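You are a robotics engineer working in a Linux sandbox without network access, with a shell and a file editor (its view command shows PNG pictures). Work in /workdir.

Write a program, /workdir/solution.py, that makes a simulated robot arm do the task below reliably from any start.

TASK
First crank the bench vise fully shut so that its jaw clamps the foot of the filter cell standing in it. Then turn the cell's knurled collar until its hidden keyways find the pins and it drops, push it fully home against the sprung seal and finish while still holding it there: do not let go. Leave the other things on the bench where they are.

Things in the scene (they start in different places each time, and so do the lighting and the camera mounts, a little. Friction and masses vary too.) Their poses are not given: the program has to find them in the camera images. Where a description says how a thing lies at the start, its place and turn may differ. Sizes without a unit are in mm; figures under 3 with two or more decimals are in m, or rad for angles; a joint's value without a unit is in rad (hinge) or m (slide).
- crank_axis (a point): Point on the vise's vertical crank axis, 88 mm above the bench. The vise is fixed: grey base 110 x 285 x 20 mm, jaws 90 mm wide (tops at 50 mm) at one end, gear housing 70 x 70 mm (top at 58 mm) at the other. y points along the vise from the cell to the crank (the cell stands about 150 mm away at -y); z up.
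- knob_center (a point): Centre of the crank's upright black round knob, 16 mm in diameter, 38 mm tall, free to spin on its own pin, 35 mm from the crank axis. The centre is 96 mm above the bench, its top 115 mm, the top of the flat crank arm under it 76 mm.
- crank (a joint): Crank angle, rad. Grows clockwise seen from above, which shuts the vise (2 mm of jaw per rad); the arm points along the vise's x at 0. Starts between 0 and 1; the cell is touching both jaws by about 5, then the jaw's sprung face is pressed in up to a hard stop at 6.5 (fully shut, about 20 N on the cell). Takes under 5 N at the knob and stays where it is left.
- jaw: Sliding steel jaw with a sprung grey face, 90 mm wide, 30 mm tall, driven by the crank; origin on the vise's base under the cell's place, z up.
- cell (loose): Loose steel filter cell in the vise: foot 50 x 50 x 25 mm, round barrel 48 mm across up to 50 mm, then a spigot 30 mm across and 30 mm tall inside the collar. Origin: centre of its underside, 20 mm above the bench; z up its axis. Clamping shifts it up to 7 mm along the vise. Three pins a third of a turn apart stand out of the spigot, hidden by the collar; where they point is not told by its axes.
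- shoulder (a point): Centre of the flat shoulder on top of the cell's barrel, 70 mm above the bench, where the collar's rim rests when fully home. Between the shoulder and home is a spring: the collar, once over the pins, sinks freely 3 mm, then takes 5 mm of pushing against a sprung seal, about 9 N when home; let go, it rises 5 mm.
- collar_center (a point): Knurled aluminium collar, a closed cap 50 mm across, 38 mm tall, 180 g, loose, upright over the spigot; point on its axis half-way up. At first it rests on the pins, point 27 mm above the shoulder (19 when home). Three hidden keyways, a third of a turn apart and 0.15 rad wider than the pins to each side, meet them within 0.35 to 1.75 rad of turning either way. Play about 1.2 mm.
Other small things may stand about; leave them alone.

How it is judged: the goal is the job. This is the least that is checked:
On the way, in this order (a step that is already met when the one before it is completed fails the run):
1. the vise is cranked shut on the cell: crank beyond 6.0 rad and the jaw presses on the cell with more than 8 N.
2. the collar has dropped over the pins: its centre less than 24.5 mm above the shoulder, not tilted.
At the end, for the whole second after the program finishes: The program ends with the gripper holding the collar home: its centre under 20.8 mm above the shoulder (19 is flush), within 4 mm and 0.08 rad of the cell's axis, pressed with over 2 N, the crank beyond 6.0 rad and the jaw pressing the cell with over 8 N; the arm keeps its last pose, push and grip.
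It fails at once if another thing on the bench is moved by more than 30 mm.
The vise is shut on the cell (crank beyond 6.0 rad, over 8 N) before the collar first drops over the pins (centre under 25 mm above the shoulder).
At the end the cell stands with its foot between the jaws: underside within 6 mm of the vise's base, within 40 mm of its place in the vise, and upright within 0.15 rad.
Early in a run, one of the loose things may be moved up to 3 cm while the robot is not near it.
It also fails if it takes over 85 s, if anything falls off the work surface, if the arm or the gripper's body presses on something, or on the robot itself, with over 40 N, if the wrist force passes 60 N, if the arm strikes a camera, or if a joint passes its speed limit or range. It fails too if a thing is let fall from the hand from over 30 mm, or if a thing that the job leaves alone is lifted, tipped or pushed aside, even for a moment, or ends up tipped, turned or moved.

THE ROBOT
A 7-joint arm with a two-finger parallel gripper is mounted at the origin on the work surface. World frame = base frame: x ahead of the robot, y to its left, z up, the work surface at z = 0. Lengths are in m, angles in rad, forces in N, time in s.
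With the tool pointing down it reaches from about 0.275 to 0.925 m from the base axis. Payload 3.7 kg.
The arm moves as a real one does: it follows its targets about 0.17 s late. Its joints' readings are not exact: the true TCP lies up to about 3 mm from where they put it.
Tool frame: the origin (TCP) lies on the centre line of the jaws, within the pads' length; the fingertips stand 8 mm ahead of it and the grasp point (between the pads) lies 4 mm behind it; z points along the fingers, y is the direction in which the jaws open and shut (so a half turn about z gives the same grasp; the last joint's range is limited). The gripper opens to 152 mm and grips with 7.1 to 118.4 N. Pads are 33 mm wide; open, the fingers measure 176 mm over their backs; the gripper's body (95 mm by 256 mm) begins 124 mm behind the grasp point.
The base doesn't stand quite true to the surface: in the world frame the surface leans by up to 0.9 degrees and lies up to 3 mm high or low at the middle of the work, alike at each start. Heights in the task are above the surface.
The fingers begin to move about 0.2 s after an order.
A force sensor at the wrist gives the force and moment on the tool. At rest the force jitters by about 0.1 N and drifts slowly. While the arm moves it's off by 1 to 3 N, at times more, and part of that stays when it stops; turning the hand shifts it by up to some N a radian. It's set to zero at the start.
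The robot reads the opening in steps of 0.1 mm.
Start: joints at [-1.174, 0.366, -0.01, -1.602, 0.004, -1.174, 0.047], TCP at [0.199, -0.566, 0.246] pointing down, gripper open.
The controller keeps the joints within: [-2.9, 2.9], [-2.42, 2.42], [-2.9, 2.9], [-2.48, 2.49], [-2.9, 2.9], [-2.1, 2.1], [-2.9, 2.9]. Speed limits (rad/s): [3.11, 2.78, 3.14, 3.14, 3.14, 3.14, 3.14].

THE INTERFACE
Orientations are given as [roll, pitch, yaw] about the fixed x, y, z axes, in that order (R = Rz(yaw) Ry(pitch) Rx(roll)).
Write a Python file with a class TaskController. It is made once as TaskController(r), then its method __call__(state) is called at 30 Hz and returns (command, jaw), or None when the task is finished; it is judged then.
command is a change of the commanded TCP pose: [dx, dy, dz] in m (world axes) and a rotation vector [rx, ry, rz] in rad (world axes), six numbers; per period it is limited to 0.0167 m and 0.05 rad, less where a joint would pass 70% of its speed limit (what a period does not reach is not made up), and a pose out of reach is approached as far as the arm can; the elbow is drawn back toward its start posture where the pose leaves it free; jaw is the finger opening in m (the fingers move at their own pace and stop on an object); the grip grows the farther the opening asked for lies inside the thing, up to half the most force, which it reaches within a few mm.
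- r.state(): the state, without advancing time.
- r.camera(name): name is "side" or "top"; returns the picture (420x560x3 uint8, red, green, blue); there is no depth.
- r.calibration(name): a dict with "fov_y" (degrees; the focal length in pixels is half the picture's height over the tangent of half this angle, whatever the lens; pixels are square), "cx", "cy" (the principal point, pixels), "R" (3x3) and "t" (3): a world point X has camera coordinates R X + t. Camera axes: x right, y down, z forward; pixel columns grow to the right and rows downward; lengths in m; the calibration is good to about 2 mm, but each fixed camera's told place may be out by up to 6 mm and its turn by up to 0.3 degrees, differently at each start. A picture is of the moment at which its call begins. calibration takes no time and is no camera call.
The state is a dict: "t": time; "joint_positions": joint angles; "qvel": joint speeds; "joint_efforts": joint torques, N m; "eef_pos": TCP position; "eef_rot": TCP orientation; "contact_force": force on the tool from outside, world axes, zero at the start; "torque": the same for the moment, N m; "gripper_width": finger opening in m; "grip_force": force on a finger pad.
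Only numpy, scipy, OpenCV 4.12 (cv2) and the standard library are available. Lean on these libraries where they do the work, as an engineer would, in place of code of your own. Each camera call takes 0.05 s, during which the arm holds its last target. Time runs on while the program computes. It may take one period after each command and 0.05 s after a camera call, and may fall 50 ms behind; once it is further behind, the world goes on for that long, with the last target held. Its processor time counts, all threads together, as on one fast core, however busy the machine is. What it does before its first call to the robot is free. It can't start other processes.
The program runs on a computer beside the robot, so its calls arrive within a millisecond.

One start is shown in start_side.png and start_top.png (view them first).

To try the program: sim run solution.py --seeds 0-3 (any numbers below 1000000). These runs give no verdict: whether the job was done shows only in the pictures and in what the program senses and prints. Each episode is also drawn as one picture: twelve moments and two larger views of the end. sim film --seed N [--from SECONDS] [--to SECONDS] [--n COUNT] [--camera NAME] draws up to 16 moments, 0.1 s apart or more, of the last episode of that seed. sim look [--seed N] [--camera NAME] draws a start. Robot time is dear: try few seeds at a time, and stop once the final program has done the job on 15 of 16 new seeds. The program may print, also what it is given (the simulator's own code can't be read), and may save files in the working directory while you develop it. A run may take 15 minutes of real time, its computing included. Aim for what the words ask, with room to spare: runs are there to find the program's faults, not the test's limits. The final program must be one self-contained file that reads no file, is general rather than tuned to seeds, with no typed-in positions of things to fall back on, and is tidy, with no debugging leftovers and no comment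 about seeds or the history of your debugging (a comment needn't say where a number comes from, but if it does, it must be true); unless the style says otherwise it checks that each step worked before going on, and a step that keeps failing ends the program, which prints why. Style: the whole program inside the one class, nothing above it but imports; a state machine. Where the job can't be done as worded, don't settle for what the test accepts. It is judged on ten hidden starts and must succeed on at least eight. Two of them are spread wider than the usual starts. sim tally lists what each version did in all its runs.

View /workdir/start_side.png

View /workdir/start_top.png

```bash
cd /workdir; ls -la; sim --help; sim run --help; sim look --help; sim film --help; nproc; python3 -c "import cv2,scipy,numpy;print(cv2.__version__,scipy.__version__,numpy.__version__)"
```

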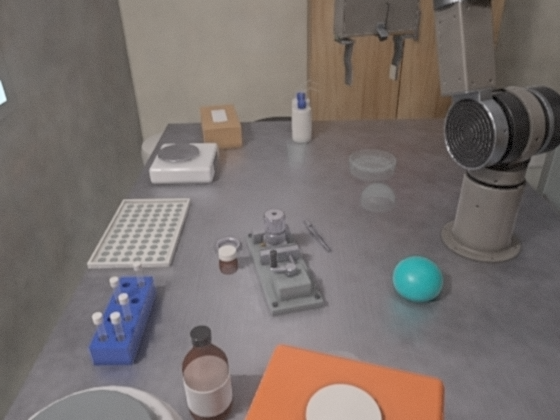

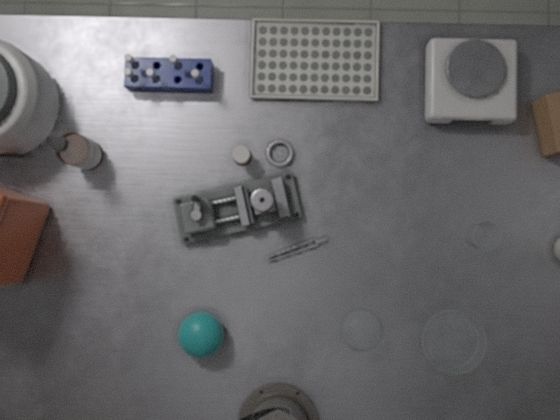

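```text
total 608
drwxr-xr-x  3 agent agent   4096 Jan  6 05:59 .
drwxr-xr-x 23 root  root    4096 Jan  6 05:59 ..
drwxr-xr-x  2 agent agent   4096 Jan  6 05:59 pics
-rw-r--r--  1 agent agent 299158 Jan  1  1970 start_side.png
-rw-r--r--  1 agent agent 306192 Jan  1  1970 start_top.png
usage: sim [-h] {run,look,film,tally} ...

positional arguments:
  {run,look,film,tally}

options:
  -h, --help            show this help message and exit
usage: sim run [-h] [--seeds SEEDS] [--film] program

positional arguments:
  program

options:
  -h, --help     show this help message and exit
  --seeds SEEDS
  --film
usage: sim look [-h] [--seed SEED] [--camera CAMERA]

options:
  -h, --help       show this help message and exit
  --seed SEED
  --camera CAMERA
usage: sim film [-h] [--seed SEED] [--from START] [--to STOP] [--n N]
                [--camera CAMERA]

options:
  -h, --help       show this help message and exit
  --seed SEED
  --from START
  --to STOP
  --n N
  --camera CAMERA
4
4.12.0 1.16.1 2.3.5
```

```bash
cd /workdir; ls pics; for s in 0 1 2 3; do sim look --seed $s; done; ls pics; python3 -c "
import cv2,numpy as np
a=cv2.imread('start_top.png')[140:280,160:340];b=cv2.imread('start_side.png')[190:330,200:380]
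cv2.imwrite('z.png',cv2.resize(np.hstack([a,b]),None,fx=5,fy=5,interpolation=cv2.INTER_CUBIC))"
```

View /workdir/z.png

```text
picture: /workdir/pics/look_1.png
picture: /workdir/pics/look_2.png
picture: /workdir/pics/look_3.png
picture: /workdir/pics/look_4.png
look_1.png
look_2.png
look_3.png
look_4.png
```

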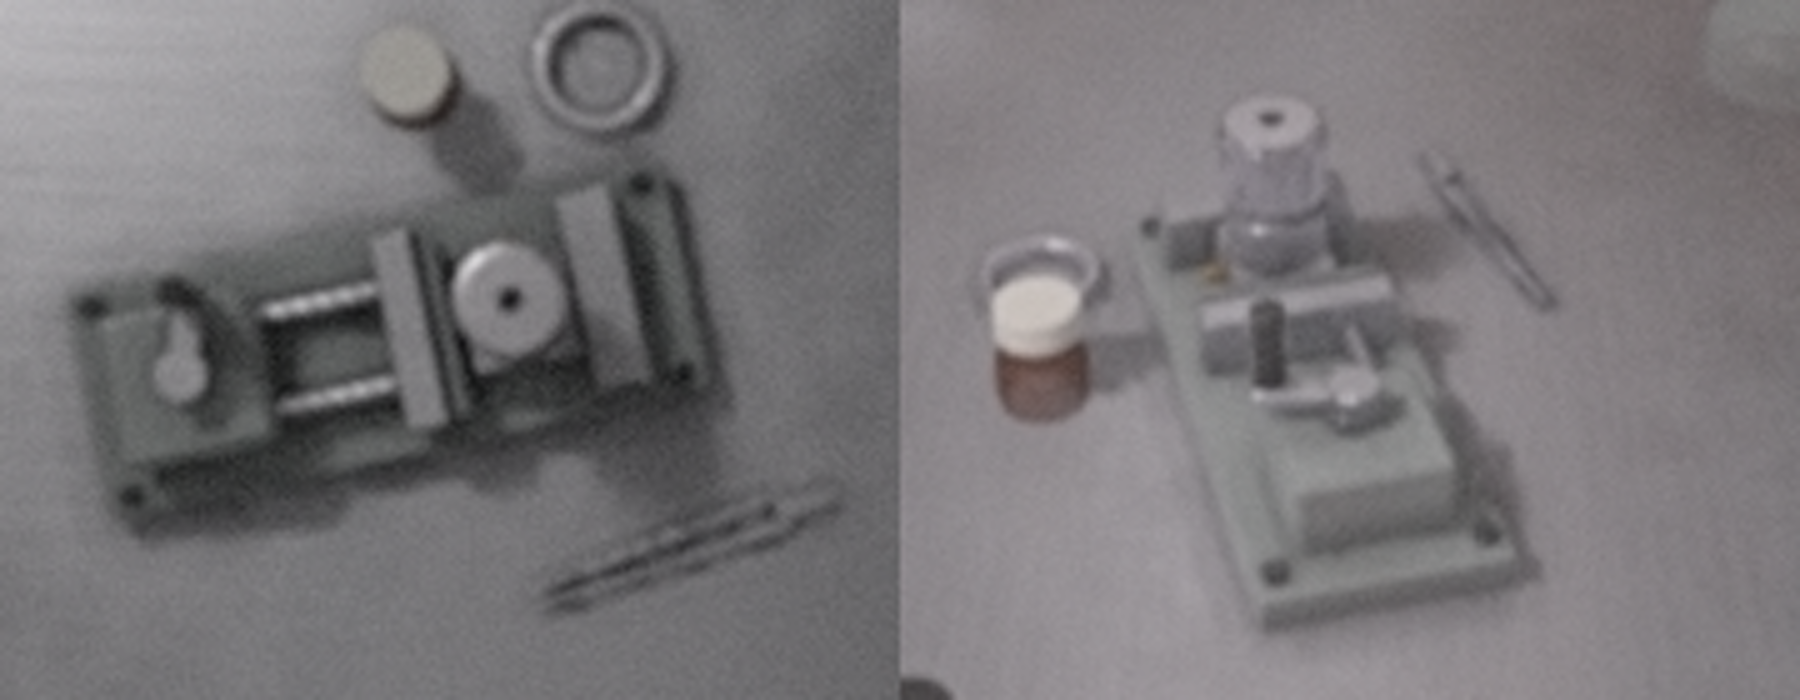

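```bash
cd /workdir; python3 -c "
import cv2,numpy as np
im=[cv2.imread(f'pics/look_{i}.png') for i in range(1,5)]
print([i.shape for i in im])
cv2.imwrite('z.png',np.vstack(im))"
```

View /workdir/z.png

```text
[(420, 560, 3), (420, 560, 3), (420, 560, 3), (420, 560, 3)]
```

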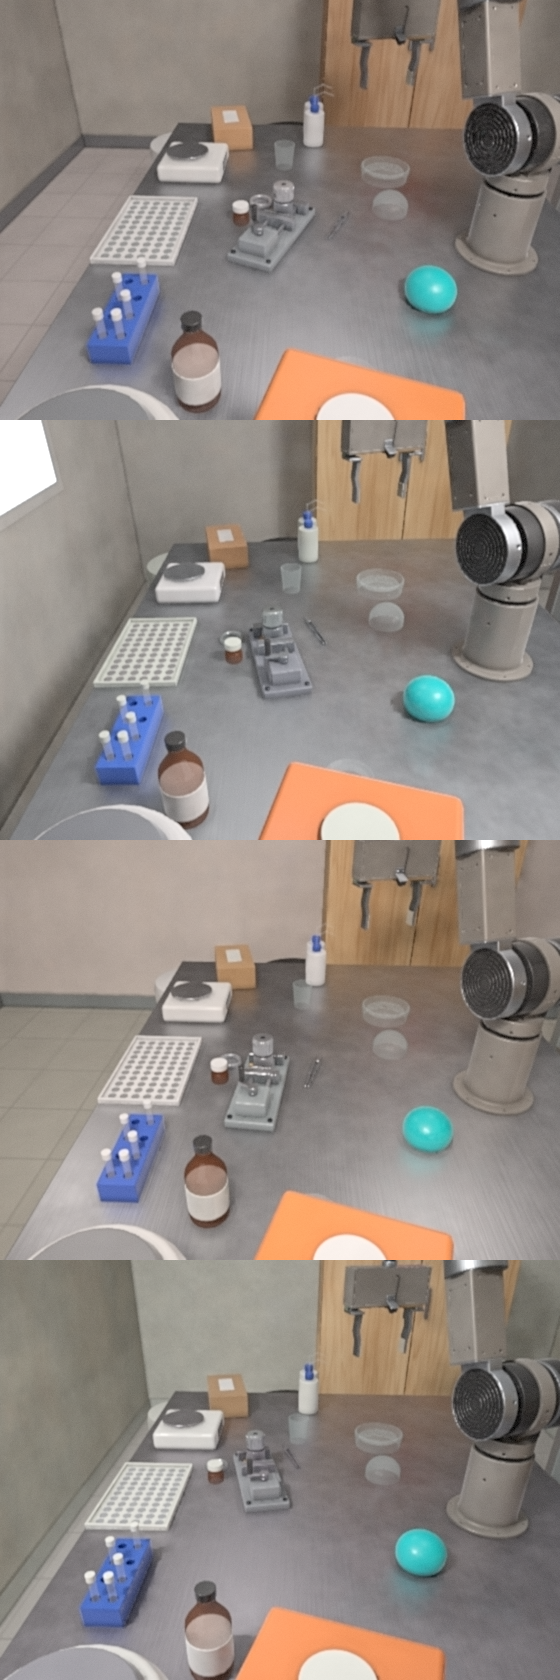

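```bash
cd /workdir; mkdir -p data; cat > cap.py <<'E'
import numpy as np, pickle, time, os
class TaskController:
    def __init__(s,r): s.r=r
    def __call__(s,st):
        r=s.r
        d={'st':st,'cal':{n:r.calibration(n) for n in('top','side')},'im':{n:[r.camera(n) for _ in range(4)] for n in('top','side')}}
        k=len(os.listdir('/workdir/data'))
        pickle.dump(d,open('/workdir/data/%d_%d.pkl'%(time.time()*1000,os.getpid()),'wb'))
        print(st); print(d['cal'])
        return None
E
time sim run cap.py --seeds 0-0; ls data pics
```

```text
seed 0: ran (1.7 s)
  peaks (forces smoothed over 0.04 s; joint_speed as a share of its limit): {'wrist_N': 0.03, 'joint_speed': 0.0}
  printed:
    {'t': 0.0, 'joint_positions': array([-1.17422348,  0.36684865, -0.00997611, -1.60257017,  0.00402786,
           -1.17374757,  0.04683311]), 'qvel': array([-6.92071110e-04, -3.38915925e-04, -9.04214530e-04,  1.05915452e-04,
            2.03026720e-04,  3.42563342e-04, -2.90960654e-05]), 'joint_efforts': array([ 2.05420471e-01, -6.66114127e+01, -2.29216334e+00,  2.87505729e+01,
           -1.12071404e+00,  7.07973068e-03,  8.28472030e-03]), 'eef_pos': array([ 0.19932443, -0.56538747,  0.24576651]), 'eef_rot': array([-3.14153162e+00,  1.55895044e-03, -1.23193214e+00]), 'contact_force': array([0., 0., 0.]), 'torque': array([-0.00168961, -0.0010929 , -0.00254144]), 'grip_force': 0.0, 'gripper_width': 0.15242699999999998}
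    {'top': {'fov_y': 42.57781061445203, 'cx': 283.8350743916002, 'cy': 207.880783874183, 'R': array([[-0.00733974, -0.99997244,  0.00112085],
           [-0.99677622,  0.00722671, -0.07990577],
           [ 0.07989547, -0.00170372, -0.99680179]]), 't': array([-0.01941872,  0.5152835 ,  1.19149827])}, 'side': {'fov_y': 46.8131930755723, 'cx': 282.33694116921475, 'cy': 207.053954633092, 'R': array([[-0.99929958, -0.02914918,  0.02346658],
           [-0.03488735,  0.49885803, -0.86598126],
           [ 0.01353615, -0.86619339, -0.49952555]]), 't': array([0.50806345, 0.10568435, 1.16444428])}}
1 run
data:
1799215276562_1139.pkl

pics:
look_1.png
look_2.png
look_3.png
look_4.png

real	0m16.442s
user	0m0.082s
sys	0m0.022s
```

```bash
cd /workdir; sed -i '/print/d' cap.py; time sim run cap.py --seeds 1-15 | tail -3; ls data; cat > show.py <<'E'
import pickle,glob,cv2,numpy as np
D=[pickle.load(open(f,'rb')) for f in sorted(glob.glob('data/*.pkl'))]
T=[];S=[]
for d in D:
    a=np.mean(d['im']['top'],0).astype(np.uint8)[100:280,150:390,::-1];T.append(cv2.resize(a,None,fx=2,fy=2,interpolation=cv2.INTER_CUBIC))
    a=np.mean(d['im']['side'],0).astype(np.uint8)[150:330,150:390,::-1];S.append(cv2.resize(a,None,fx=2,fy=2,interpolation=cv2.INTER_CUBIC))
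    for n in('top','side'):
        c=d['cal'][n];print(n,np.round(-c['R'].T@c['t'],3),round(c['fov_y'],2),end=' ')
    print()
g=lambda L:np.vstack([np.hstack(L[i:i+4]) for i in range(0,16,4)])
cv2.imwrite('zt.png',g(T));cv2.imwrite('zs.png',g(S))
E
python3 show.py
```

View /workdir/zt.png

View /workdir/zs.png

```text
seed 15: ran (1.7 s)
  peaks (forces smoothed over 0.04 s; joint_speed as a share of its limit): {'wrist_N': 0.03, 'joint_speed': 0.0}
15 run
1799215276562_1139.pkl
1799215305903_1536.pkl
1799215306530_1533.pkl
1799215312227_1541.pkl
1799215316274_1535.pkl
1799215328442_3199.pkl
1799215329331_3142.pkl
1799215335118_3401.pkl
1799215350374_3427.pkl
1799215354654_4644.pkl
1799215363299_4562.pkl
1799215371674_4903.pkl
1799215373666_6232.pkl
1799215377320_6574.pkl
1799215384636_7146.pkl
1799215399497_7890.pkl
top [ 0.418 -0.021  1.229] 42.58 side [0.496 0.971 0.661] 46.81 
top [ 0.425 -0.01   1.256] 42.58 side [0.475 0.995 0.662] 46.81 
top [ 0.401 -0.011  1.25 ] 42.58 side [0.495 0.985 0.676] 46.81 
top [ 0.402 -0.024  1.253] 42.58 side [0.511 0.958 0.69 ] 46.81 
top [0.412 0.006 1.255] 42.58 side [0.492 0.989 0.697] 46.81 
top [ 0.438 -0.025  1.243] 42.58 side [0.496 0.971 0.675] 46.81 
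top [4.110e-01 1.000e-03 1.241e+00] 42.58 side [0.478 0.982 0.681] 46.81 
top [ 0.398 -0.02   1.234] 42.58 side [0.477 0.966 0.682] 46.81 
top [ 0.433 -0.002  1.246] 42.58 side [0.51  0.972 0.7  ] 46.81 
top [ 0.438 -0.02   1.26 ] 42.58 side [0.513 0.99  0.7  ] 46.81 
top [ 0.411 -0.011  1.255] 42.58 side [0.509 0.987 0.684] 46.81 
top [ 0.408 -0.019  1.261] 42.58 side [0.503 0.969 0.704] 46.81 
top [ 0.42  -0.004  1.243] 42.58 side [0.479 0.99  0.694] 46.81 
top [ 0.435 -0.013  1.256] 42.58 side [0.482 0.977 0.692] 46.81 
top [ 0.432 -0.011  1.247] 42.58 side [0.487 0.968 0.679] 46.81 
top [ 0.408 -0.007  1.255] 42.58 side [0.491 0.982 0.691] 46.81 

real	1m53.497s
user	0m0.070s
sys	0m0.036s
```

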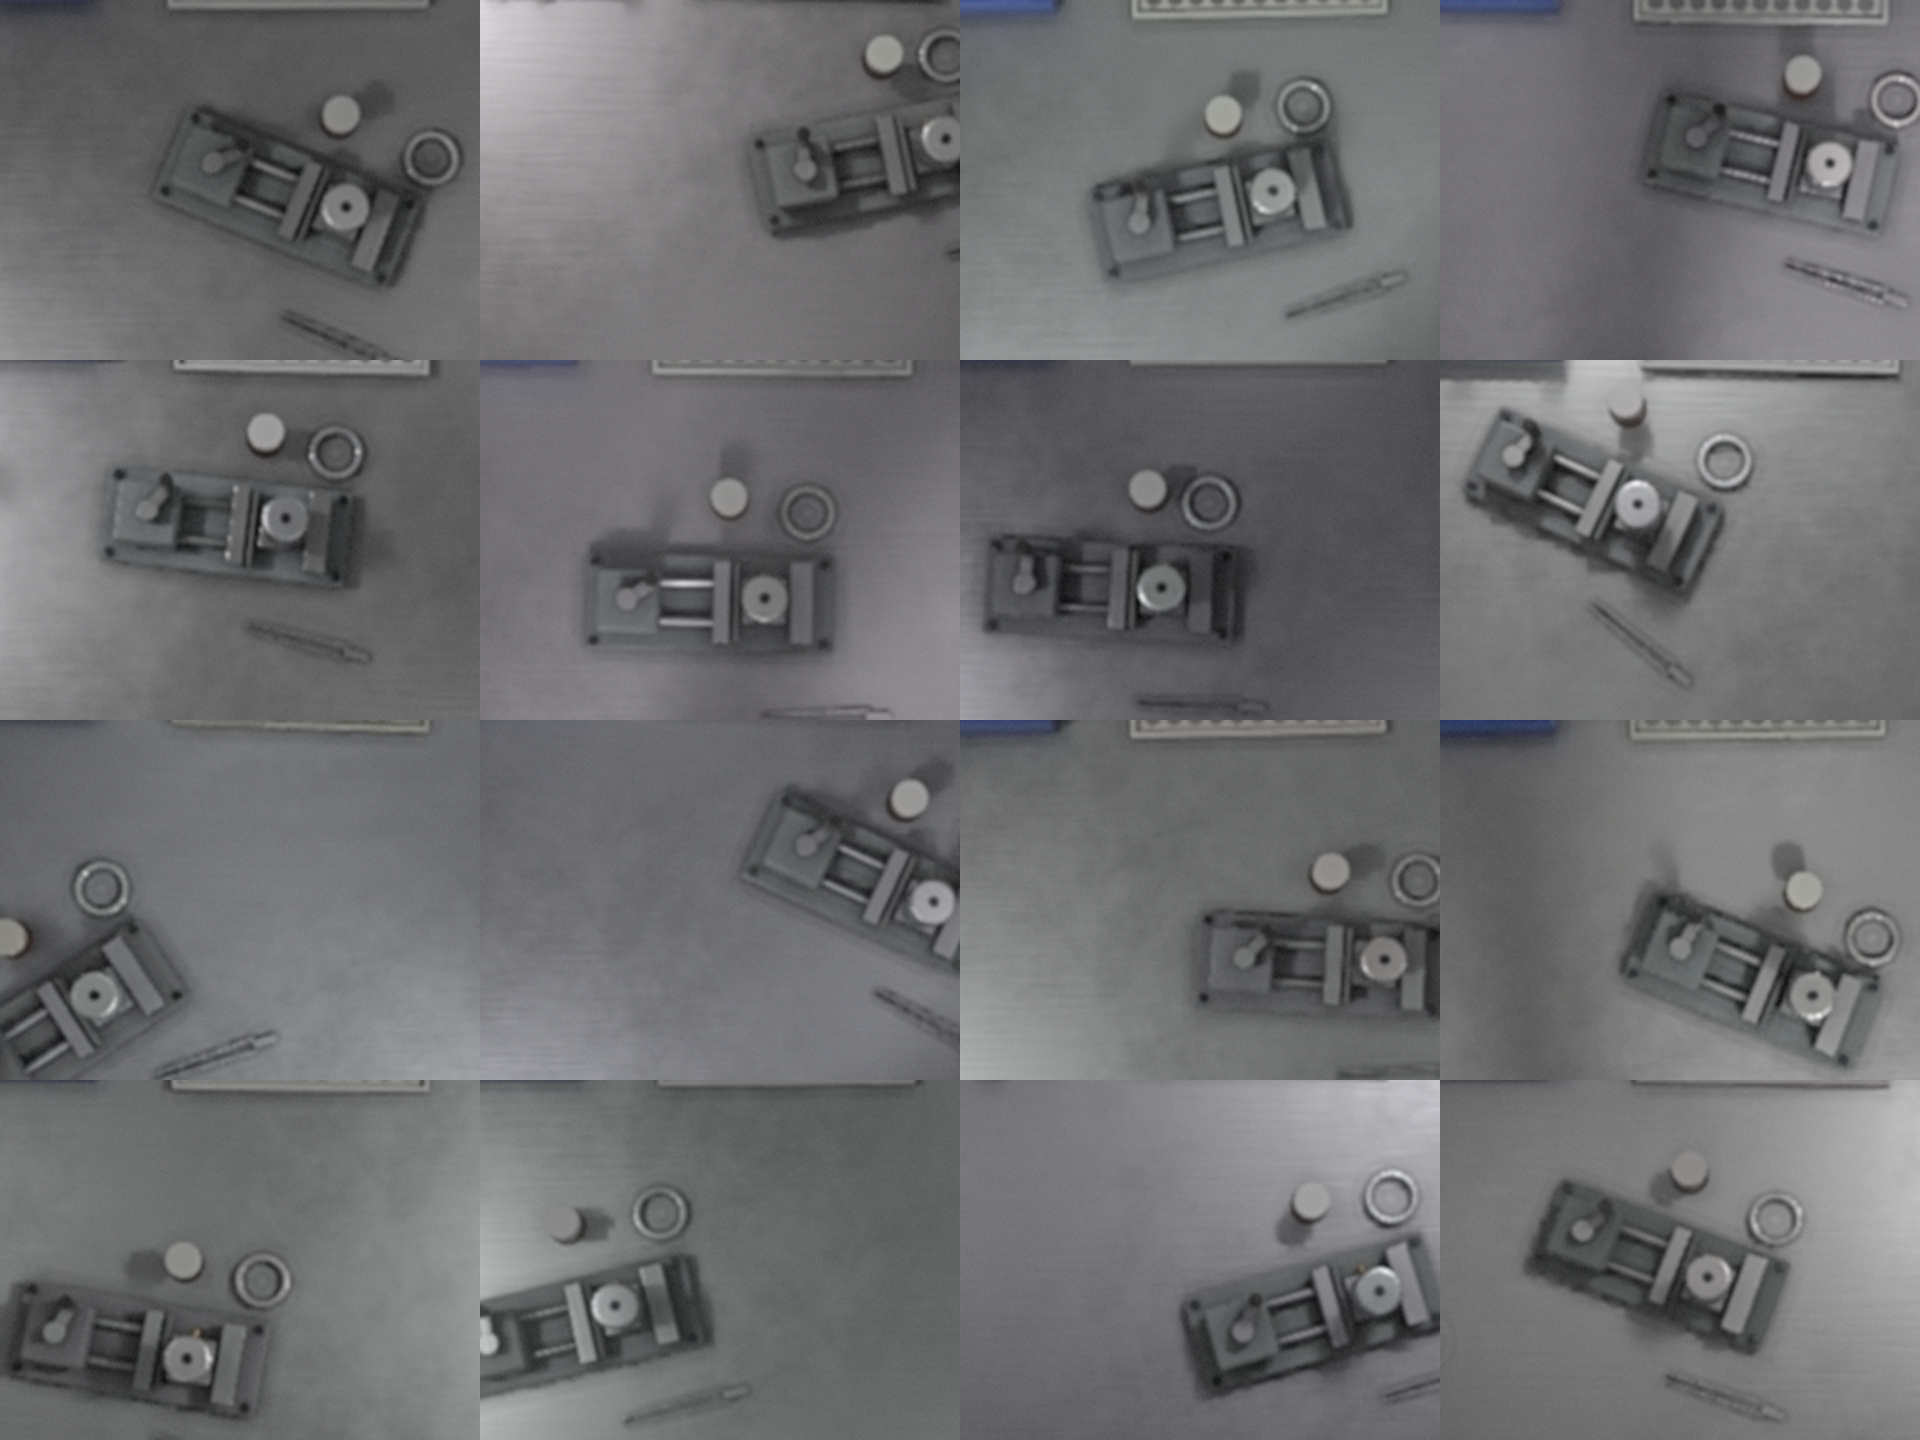

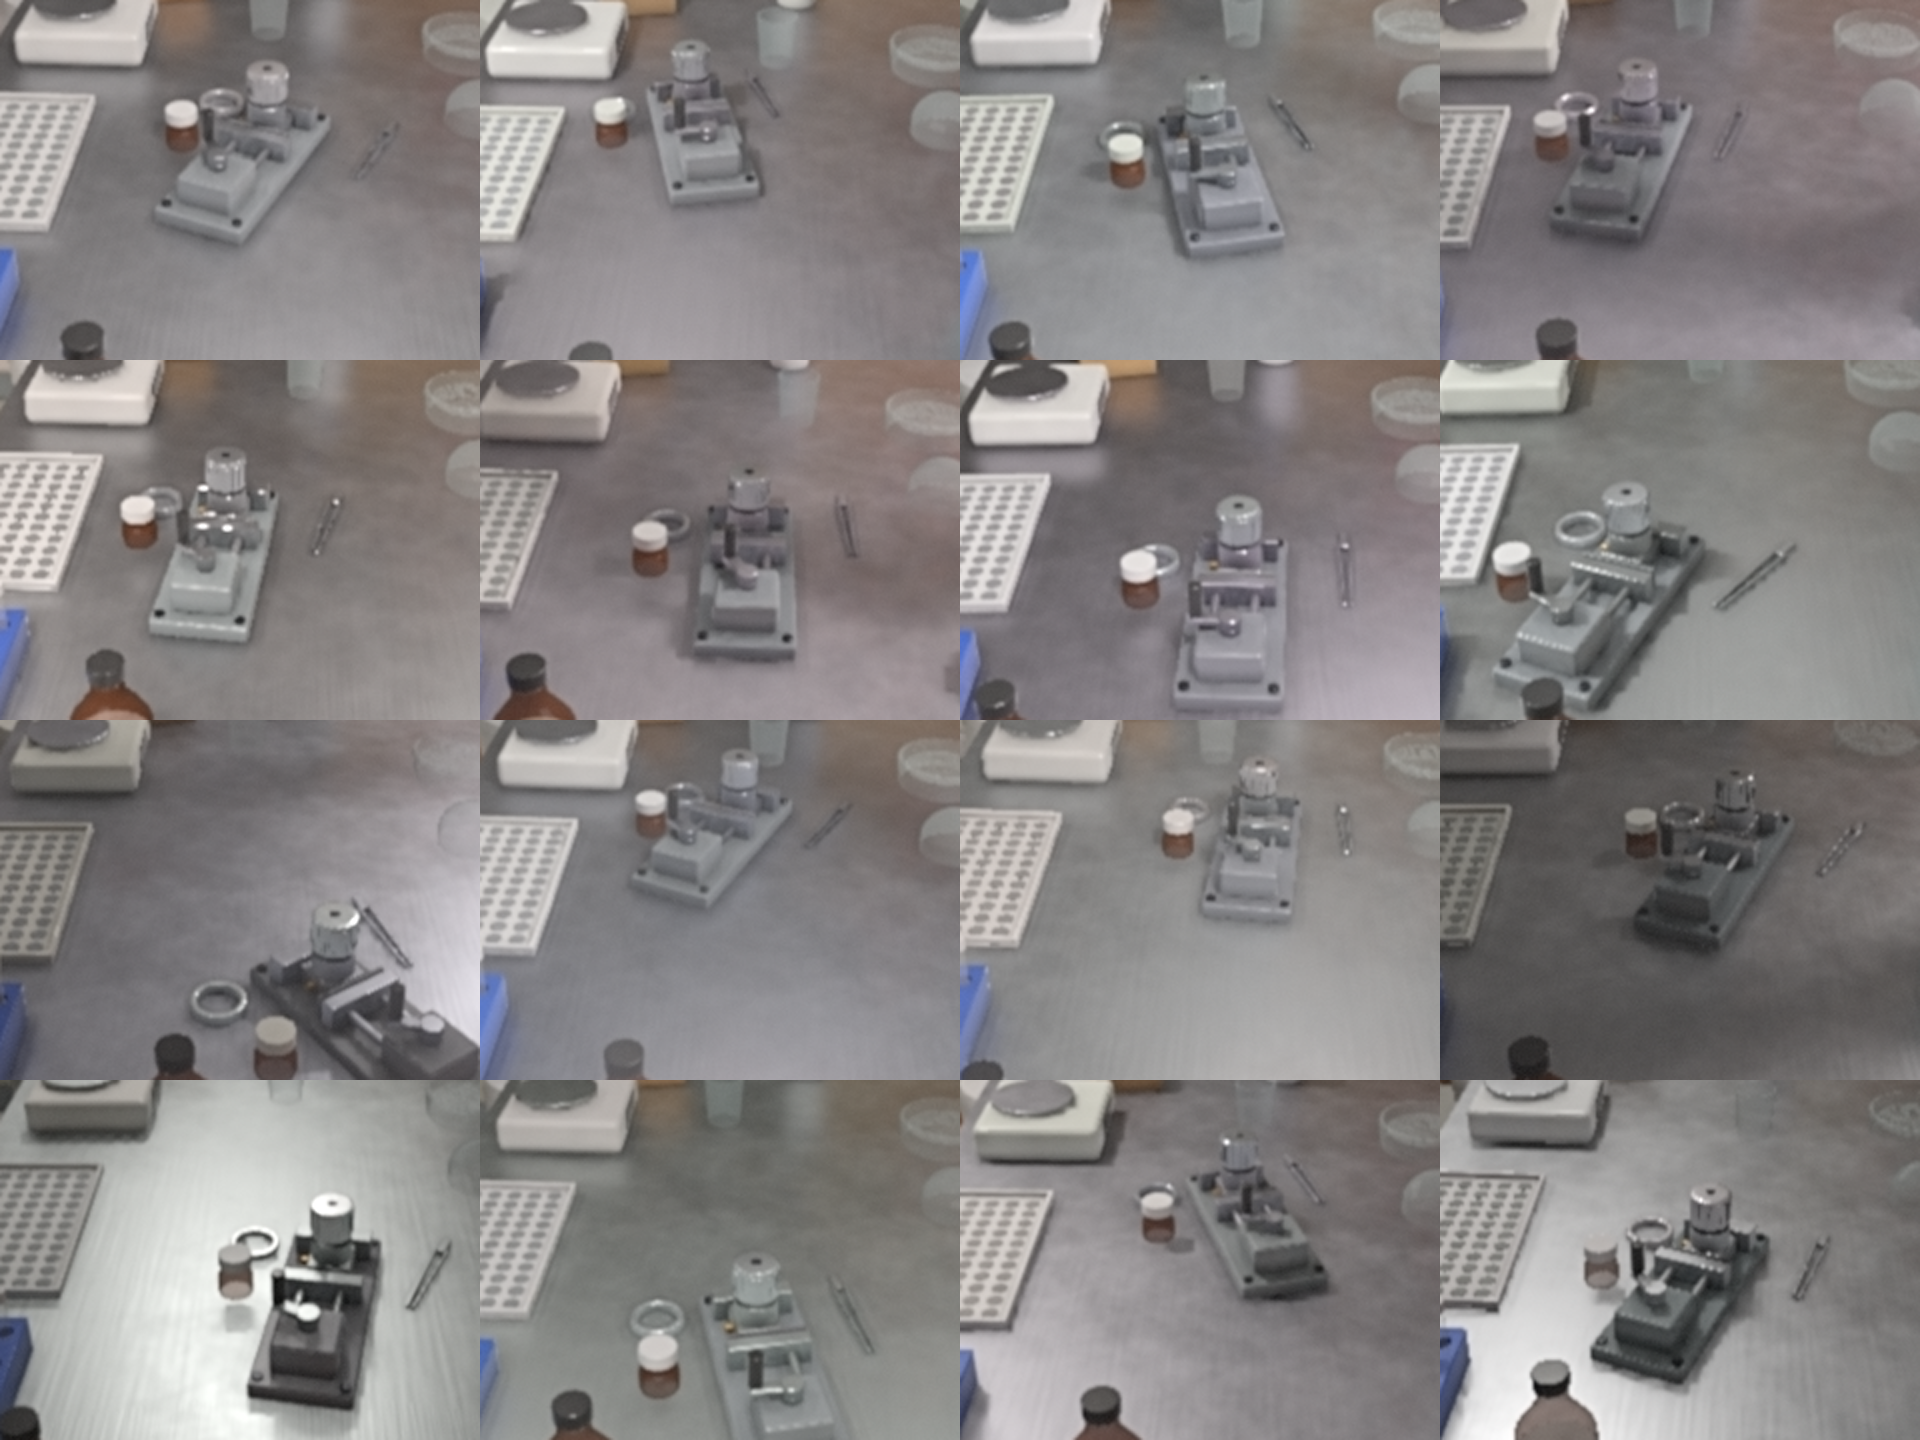

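```bash
cd /workdir; cat > v0.py <<'E'
import pickle,glob,cv2,numpy as np
from scipy import ndimage as ni, optimize as op
D=[pickle.load(open(f,'rb')) for f in sorted(glob.glob('data/*.pkl'))]
def proj(c,X):
    P=X@c['R'].T+c['t'];f=210/np.tan(np.radians(c['fov_y'])/2)
    return f*P[...,0]/P[...,2]+c['cx'],f*P[...,1]/P[...,2]+c['cy']
def rect(g,c,o,yaw,xs,ys,z):
    x,y=np.meshgrid(xs,ys);C,S=np.cos(yaw),np.sin(yaw)
    u,v=proj(c,np.stack([o[0]+C*x-S*y,o[1]+S*x+C*y,z+0*x],-1))
    return cv2.remap(g,u.astype('f'),v.astype('f'),cv2.INTER_CUBIC,borderMode=cv2.BORDER_REPLICATE)
out={z:[] for z in(.02,.05,.08,.116)}
for d in D:
    c=d['cal']['top'];g=np.log(np.mean(d['im']['top'],0).mean(2)+5).astype('f')
    xs=np.arange(.2,.8,.002);ys=np.arange(-.4,.4,.002)
    R=rect(g,c,(0,0),0,xs,ys,.116)
    k=np.arange(-14,15)*2;r=np.hypot(*np.meshgrid(k,k));T=cv2.GaussianBlur(((r<24)*1.-(r<5)*1.5).astype('f'),(0,0),1)
    m=cv2.matchTemplate(R,T,cv2.TM_CCOEFF_NORMED);_,b,_,l=cv2.minMaxLoc(m)
    o=np.array([xs[l[0]+14],ys[l[1]+14]])
    blob=cv2.GaussianBlur(g,(0,0),3.5)-cv2.GaussianBlur(g,(0,0),1.2)
    def sc(p,L=.256,W=.044):
        C,S=np.cos(p[2]),np.sin(p[2]);h=np.array([[W,0],[-W,0],[W,-L],[-W,-L]])+[0,.04]
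        u,v=proj(c,np.stack([p[0]+C*h[:,0]-S*h[:,1],p[1]+S*h[:,0]+C*h[:,1],.021+0*h[:,0]],-1))
        return -ni.map_coordinates(blob,[v,u],order=1).sum()
    cand=[(o[0]-np.sin(a)*L+dx,o[1]+np.cos(a)*L,a) for a in np.arange(-.7,.7,.02) for L in np.arange(.135,.165,.003) for dx in np.arange(-.012,.0121,.003)]
    p=np.array(min(cand,key=sc))
    p=op.minimize(lambda q:sc(q[:3],q[3],q[4]),[*p,.256,.044],method='Nelder-Mead',options=dict(initial_simplex=np.r_[p,.256,.044]+np.vstack([np.zeros(5),np.diag([.002,.002,.01,.002,.001])]),xatol=1e-5)).x
    C,S=np.cos(p[2]),np.sin(p[2]);e=o-p[:2]
    print(round(b,2),o.round(3),p.round(4),round(sc(p[:3],p[3],p[4]),2),np.round([C*e[0]+S*e[1],-S*e[0]+C*e[1]],4))
    for z in out: 
        a=rect(g,c,p,p[2],np.arange(-.08,.08,.0005),np.arange(.08,-.26,-.0005),z);out[z].append(a-a.mean())
im=np.hstack([np.mean(out[z],0) for z in out]);im=np.clip(128+im*200,0,255).astype('uint8')
im=cv2.cvtColor(im,cv2.COLOR_GRAY2BGR)
im[::40,::4]=(0,0,255);im[::4,::40]=(0,0,255)
cv2.imwrite('z.png',cv2.resize(im,None,fx=1.5,fy=1.5))
E
python3 v0.py
```

View /workdir/z.png

```text
0.84 [ 0.516 -0.102] [ 0.5706  0.0394 -0.3922  0.2604  0.0442] -1.35 [ 0.0036 -0.1515]
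0.79 [ 0.576 -0.204] [ 0.5423 -0.0565  0.2196  0.2598  0.0436] -1.47 [ 0.0007 -0.1513]
0.86 [ 0.528 -0.056] [0.5015 0.0919 0.194  0.258  0.0449] -0.88 [-0.0025 -0.1503]
0.84 [ 0.566 -0.132] [ 0.601   0.0134 -0.2235  0.2596  0.0441] -1.45 [-0.0019 -0.1495]
0.68 [ 0.572 -0.036] [ 0.5846  0.1163 -0.0978  0.2609  0.0444] -1.61 [ 0.0023 -0.1528]
0.91 [ 0.486 -0.042] [ 0.4865  0.1095 -0.0046  0.2615  0.045 ] -1.17 [ 1.000e-04 -1.515e-01]
0.83 [0.484 0.052] [ 0.4952  0.2034 -0.065   0.2597  0.0443] -1.36 [-0.0014 -0.1518]
0.83 [0.576 0.076] [ 0.6315  0.2218 -0.397   0.2614  0.0451] -1.17 [ 0.0052 -0.1559]
0.77 [0.438 0.15 ] [0.3508 0.2789 0.6115 0.2619 0.045 ] -1.71 [-0.0025 -0.1556]
0.83 [ 0.526 -0.222] [ 0.5881 -0.0855 -0.4104  0.2529  0.0434] -0.89 [-0.0025 -0.1499]
0.83 [ 0.484 -0.178] [ 0.4938 -0.0302 -0.0806  0.2589  0.0437] -1.53 [ 0.0021 -0.1481]
0.69 [ 0.438 -0.112] [ 0.495   0.0324 -0.3982  0.2608  0.0451] -1.33 [ 0.0035 -0.1552]
0.8 [0.44  0.064] [ 0.4689  0.2163 -0.1737  0.2612  0.0449] -1.57 [-0.0022 -0.155 ]
0.89 [0.496 0.132] [0.4548 0.2813 0.2269 0.2624 0.0439] -0.84 [ 0.0065 -0.1547]
0.67 [ 0.494 -0.176] [ 0.4471 -0.0329  0.3057  0.2595  0.0449] -1.34 [ 0.0016 -0.1505]
0.86 [0.516 0.002] [ 0.5702  0.1471 -0.3561  0.2625  0.0439] -0.91 [-0.0003 -0.1549]
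```

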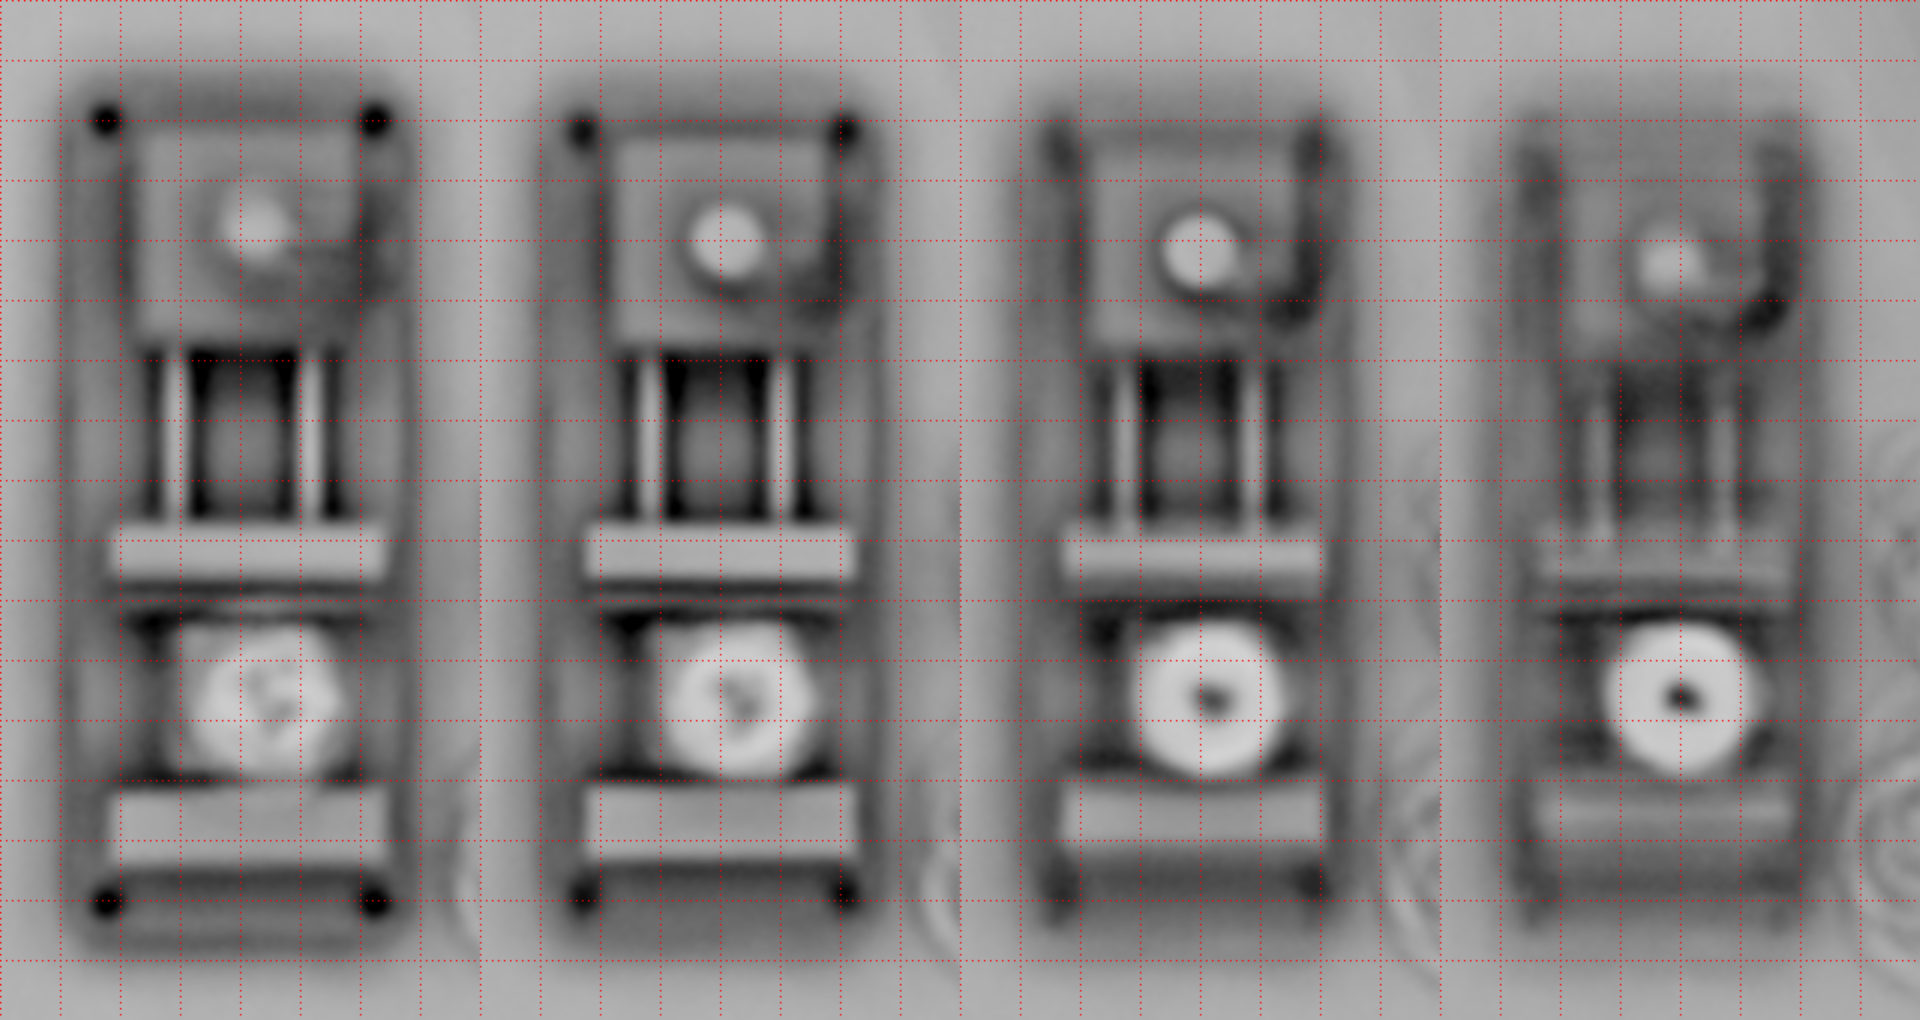

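```bash
cd /workdir; cat > vis.py <<'E'
import cv2
import numpy as np
from scipy import ndimage, optimize
class V:
    CRANK_R=.035; KNOB_TOP=.115; COLLAR_TOP=.116; CELL_Y=-.150
    def snap(self):
        shots = [self.r.camera("top") for _ in range(4)]
        self.grey = np.log(np.mean(shots, axis=(0, 3)) + 5.0).astype(np.float32)

    def sample(self, x, y, z):
        cal = self.cal
        p = np.stack(np.broadcast_arrays(x, y, z), -1) @ cal["R"].T + cal["t"]
        f = 0.5 * self.grey.shape[0] / np.tan(np.radians(cal["fov_y"]) / 2)
        pixel = [f * p[..., 1] / p[..., 2] + cal["cy"], f * p[..., 0] / p[..., 2] + cal["cx"]]
        return ndimage.map_coordinates(self.grey, pixel, order=1, mode="nearest")

    @staticmethod
    def ring(x, y, z, *radii):
        a = np.linspace(0, 2 * np.pi, 12, endpoint=False)
        return np.array([(x + r * np.cos(b), y + r * np.sin(b), z) for r in radii for b in a])

    @staticmethod
    def patch(xs, ys, z):
        return np.array([(x, y, z) for x in xs for y in ys])

    def contrast(self, marks, poses):
        poses = np.atleast_2d(poses)
        x, y, c, s = poses[:, :1], poses[:, 1:2], np.cos(poses[:, 2:]), np.sin(poses[:, 2:])
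        def level(p):
            return self.sample(x + c * p[:, 0] - s * p[:, 1], y + s * p[:, 0] + c * p[:, 1], p[:, 2]).mean(1)
        return np.mean([np.tanh((level(bright) - level(dark)) / 0.4) for bright, dark in marks], 0)

    def refine(self, marks, pose, steps):
        steps = np.asarray(steps)
        ...
    def vise_marks(self):
        ring, patch = self.ring, self.patch
        marks = [(ring(x, y, .021, .009), ring(x, y, .021, .002)) for x in (-.0447, .0447) for y in (.044, -.216)]
        marks.append((ring(0, 0, .08, .009), ring(0, 0, .08, .015)))
        along, across = np.linspace(-.08, -.042, 6), np.linspace(-.04, .04, 8)
        marks += [(patch([x], along, .038), patch([x - .007, x + .007], along, .038)) for x in (-.022, .022)]
        marks.append((patch(across, [-.094, -.105], .05), patch(across, [-.086, -.112], .05)))
        marks.append((patch(across, [-.181, -.199], .05), patch(across, [-.175, -.205], .05)))
        return marks

    def collar_candidates(self, xs, ys, count):
        view = self.sample(xs[None, :], ys[:, None], self.COLLAR_TOP)
        k = np.arange(-14, 15) * .002
        r = np.hypot(*np.meshgrid(k, k))
        face = cv2.GaussianBlur(np.float32((r < .024) - 1.5 * (r < .005)), (0, 0), 1)
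        match = cv2.matchTemplate(view, face, cv2.TM_CCOEFF_NORMED)
        rows, cols = np.nonzero(match == ndimage.maximum_filter(match, 15))
        best = np.argsort(-match[rows, cols])[:count]
        return [(np.array([xs[cols[i] + 14], ys[rows[i] + 14]]), match[rows[i], cols[i]]) for i in best]

    def climb(self, marks, pose, step):
        grid = np.stack(np.meshgrid(*[[-1, 0, 1] if s else [0] for s in step]), -1).reshape(-1, 3) * step
        for scale in (1, 1, 1, .5, .5, .25, .25, .1, .1):
            poses = pose + scale * grid
            score = self.contrast(marks, poses)
            pose = poses[np.argmax(score)]
        return pose, score.max()

    def find_vise(self):
        marks = self.vise_marks()
        yaw, dx, dy = (g.ravel() for g in np.meshgrid(np.arange(-np.pi, np.pi, .04), np.arange(-.03, .031, .005), [.143,.148,.153]))
        found = []
        for c, m in self.collar_candidates(np.arange(.2, .85, .002), np.arange(-.5, .5, .002), 3):
            poses = np.c_[c[0] + dx * np.cos(yaw) - dy * np.sin(yaw), c[1] + dx * np.sin(yaw) + dy * np.cos(yaw), yaw]
            found.append(self.climb(marks, poses[np.argmax(self.contrast(marks, poses))], [.002, .002, .015])+(m,))
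        self.found=found
        return max(found, key=lambda f: f[1])
    def find_crank(self,pose):
        ring, patch = self.ring, self.patch
        out=np.linspace(.014,.026,5)
        marks=[(ring(.035,0,.115,.012),ring(.035,0,.115,.002,.005)),(patch(out,[-.003,.003],.076),patch(out,[-.010,.010],.076))]
        a=np.arange(-.2,1.2,.01);P=np.c_[0*a+pose[0],0*a+pose[1],pose[2]-a]
        s=[self.contrast(m,P) for m in(marks,marks[:1],marks[1:])]
        return [(round(a[np.argmax(x)],2),round(float(x.max()),2)) for x in s]
if __name__=='__main__':
    import pickle,glob,time
    D=[pickle.load(open(f,'rb')) for f in sorted(glob.glob('data/*.pkl'))];L=[]
    for d in D:
        v=V();v.cal=d['cal']['top'];v.grey=np.log(np.mean(d['im']['top'],axis=(0,3))+5).astype('f')
        t=time.time();p,s,m=v.find_vise();t=time.time()-t
        cr=v.find_crank(p);print(p.round(4),[(round(float(f[1]),2),round(float(f[2]),2)) for f in v.found],round(t,2),np.array(cr).tolist())
        x,y=np.meshgrid(np.arange(-.04,.06,.00025),np.arange(.04,-.06,-.00025));C,S=np.cos(p[2]),np.sin(p[2])
        a=v.sample(p[0]+C*x-S*y,p[1]+S*x+C*y,.08);a=cv2.cvtColor(cv2.normalize(a,None,0,255,cv2.NORM_MINMAX).astype('uint8'),8)
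        cv2.circle(a,(160,160),48,(0,0,255));th=cr[0][0];cv2.line(a,(160,160),(int(160+140*np.cos(th)),int(160+140*np.sin(th))),(0,255,0))
        cam=-v.cal['R'].T@v.cal['t'];k=np.array([p[0]+.035*np.cos(p[2]-th),p[1]+.035*np.sin(p[2]-th),.115]);k=cam+(k-cam)*(cam[2]-.08)/(cam[2]-.115);e=k[:2]-p[:2]
        cv2.circle(a,(int(160+(C*e[0]+S*e[1])*4000),int(160-(-S*e[0]+C*e[1])*4000)),32,(0,255,255));L.append(a)
    cv2.imwrite('z.png',np.vstack([np.hstack(L[i:i+4]) for i in range(0,16,4)]))
E
python3 vis.py
```

View /workdir/z.png

```text
[ 0.569   0.0352 -0.3913] [(0.85, 0.85), (0.13, 0.69), (0.27, 0.62)] 0.99 [[0.76, 0.68], [0.73, 0.75], [0.81, 0.65]]
[ 0.5429 -0.0593  0.2147] [(0.83, 0.79), (0.24, 0.66), (0.09, 0.62)] 0.95 [[0.06, 0.8], [0.08, 0.87], [0.05, 0.73]]
[0.5015 0.0889 0.1949] [(0.74, 0.87), (0.17, 0.63), (0.27, 0.62)] 0.96 [[0.33, 0.65], [-0.13, 0.85], [0.33, 0.83]]
[ 0.599   0.0106 -0.2231] [(0.84, 0.85), (0.32, 0.62), (0.23, 0.58)] 1.06 [[0.6, 0.75], [0.59, 0.93], [0.6, 0.58]]
[ 0.5835  0.1122 -0.0956] [(0.76, 0.7), (0.29, 0.67), (0.1, 0.66)] 1.26 [[0.58, 0.86], [0.6, 0.87], [0.56, 0.85]]
[ 0.4864  0.1045 -0.0043] [(0.8, 0.92), (0.15, 0.61), (0.18, 0.61)] 0.82 [[0.95, 0.73], [0.95, 0.69], [0.93, 0.78]]
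[ 0.4946  0.2007 -0.0616] [(0.83, 0.85), (0.24, 0.63), (0.08, 0.6)] 0.84 [[0.09, 0.83], [0.15, 0.76], [0.03, 0.92]]
[ 0.6305  0.2171 -0.4018] [(0.88, 0.84), (0.04, 0.62), (0.19, 0.56)] 0.84 [[0.32, 0.88], [0.52, 0.92], [0.25, 0.94]]
[0.3533 0.2742 0.6094] [(0.89, 0.78), (0.19, 0.62), (0.16, 0.56)] 0.85 [[0.89, 0.86], [0.88, 0.82], [0.91, 0.9]]
[ 0.5873 -0.0873 -0.4006] [(0.67, 0.83), (0.23, 0.64), (0.27, 0.57)] 0.85 [[0.52, 0.65], [0.47, 0.59], [0.51, 0.71]]
[ 0.493  -0.033  -0.0813] [(0.82, 0.84), (0.17, 0.65), (0.23, 0.59)] 0.84 [[0.7, 0.8], [0.7, 0.74], [0.7, 0.86]]
[ 0.4926  0.0289 -0.3966] [(0.85, 0.69), (0.22, 0.6), (0.16, 0.57)] 0.88 [[0.1, 0.79], [0.09, 0.69], [0.11, 0.89]]
[ 0.4682  0.2116 -0.1763] [(0.89, 0.82), (0.21, 0.6), (0.24, 0.59)] 0.85 [[0.35, 0.86], [0.39, 0.86], [0.33, 0.87]]
[0.4588 0.2753 0.2192] [(0.71, 0.9), (0.14, 0.73), (0.15, 0.59)] 0.84 [[0.11, 0.83], [0.23, 0.81], [0.01, 0.96]]
[ 0.4483 -0.0363  0.3037] [(0.86, 0.68), (0.29, 0.62), (0.24, 0.6)] 0.87 [[0.64, 0.59], [0.62, 0.84], [0.65, 0.33]]
[ 0.5678  0.1416 -0.3543] [(0.75, 0.87), (0.24, 0.55), (0.21, 0.55)] 0.84 [[0.58, 0.52], [0.61, 0.67], [0.57, 0.37]]
```

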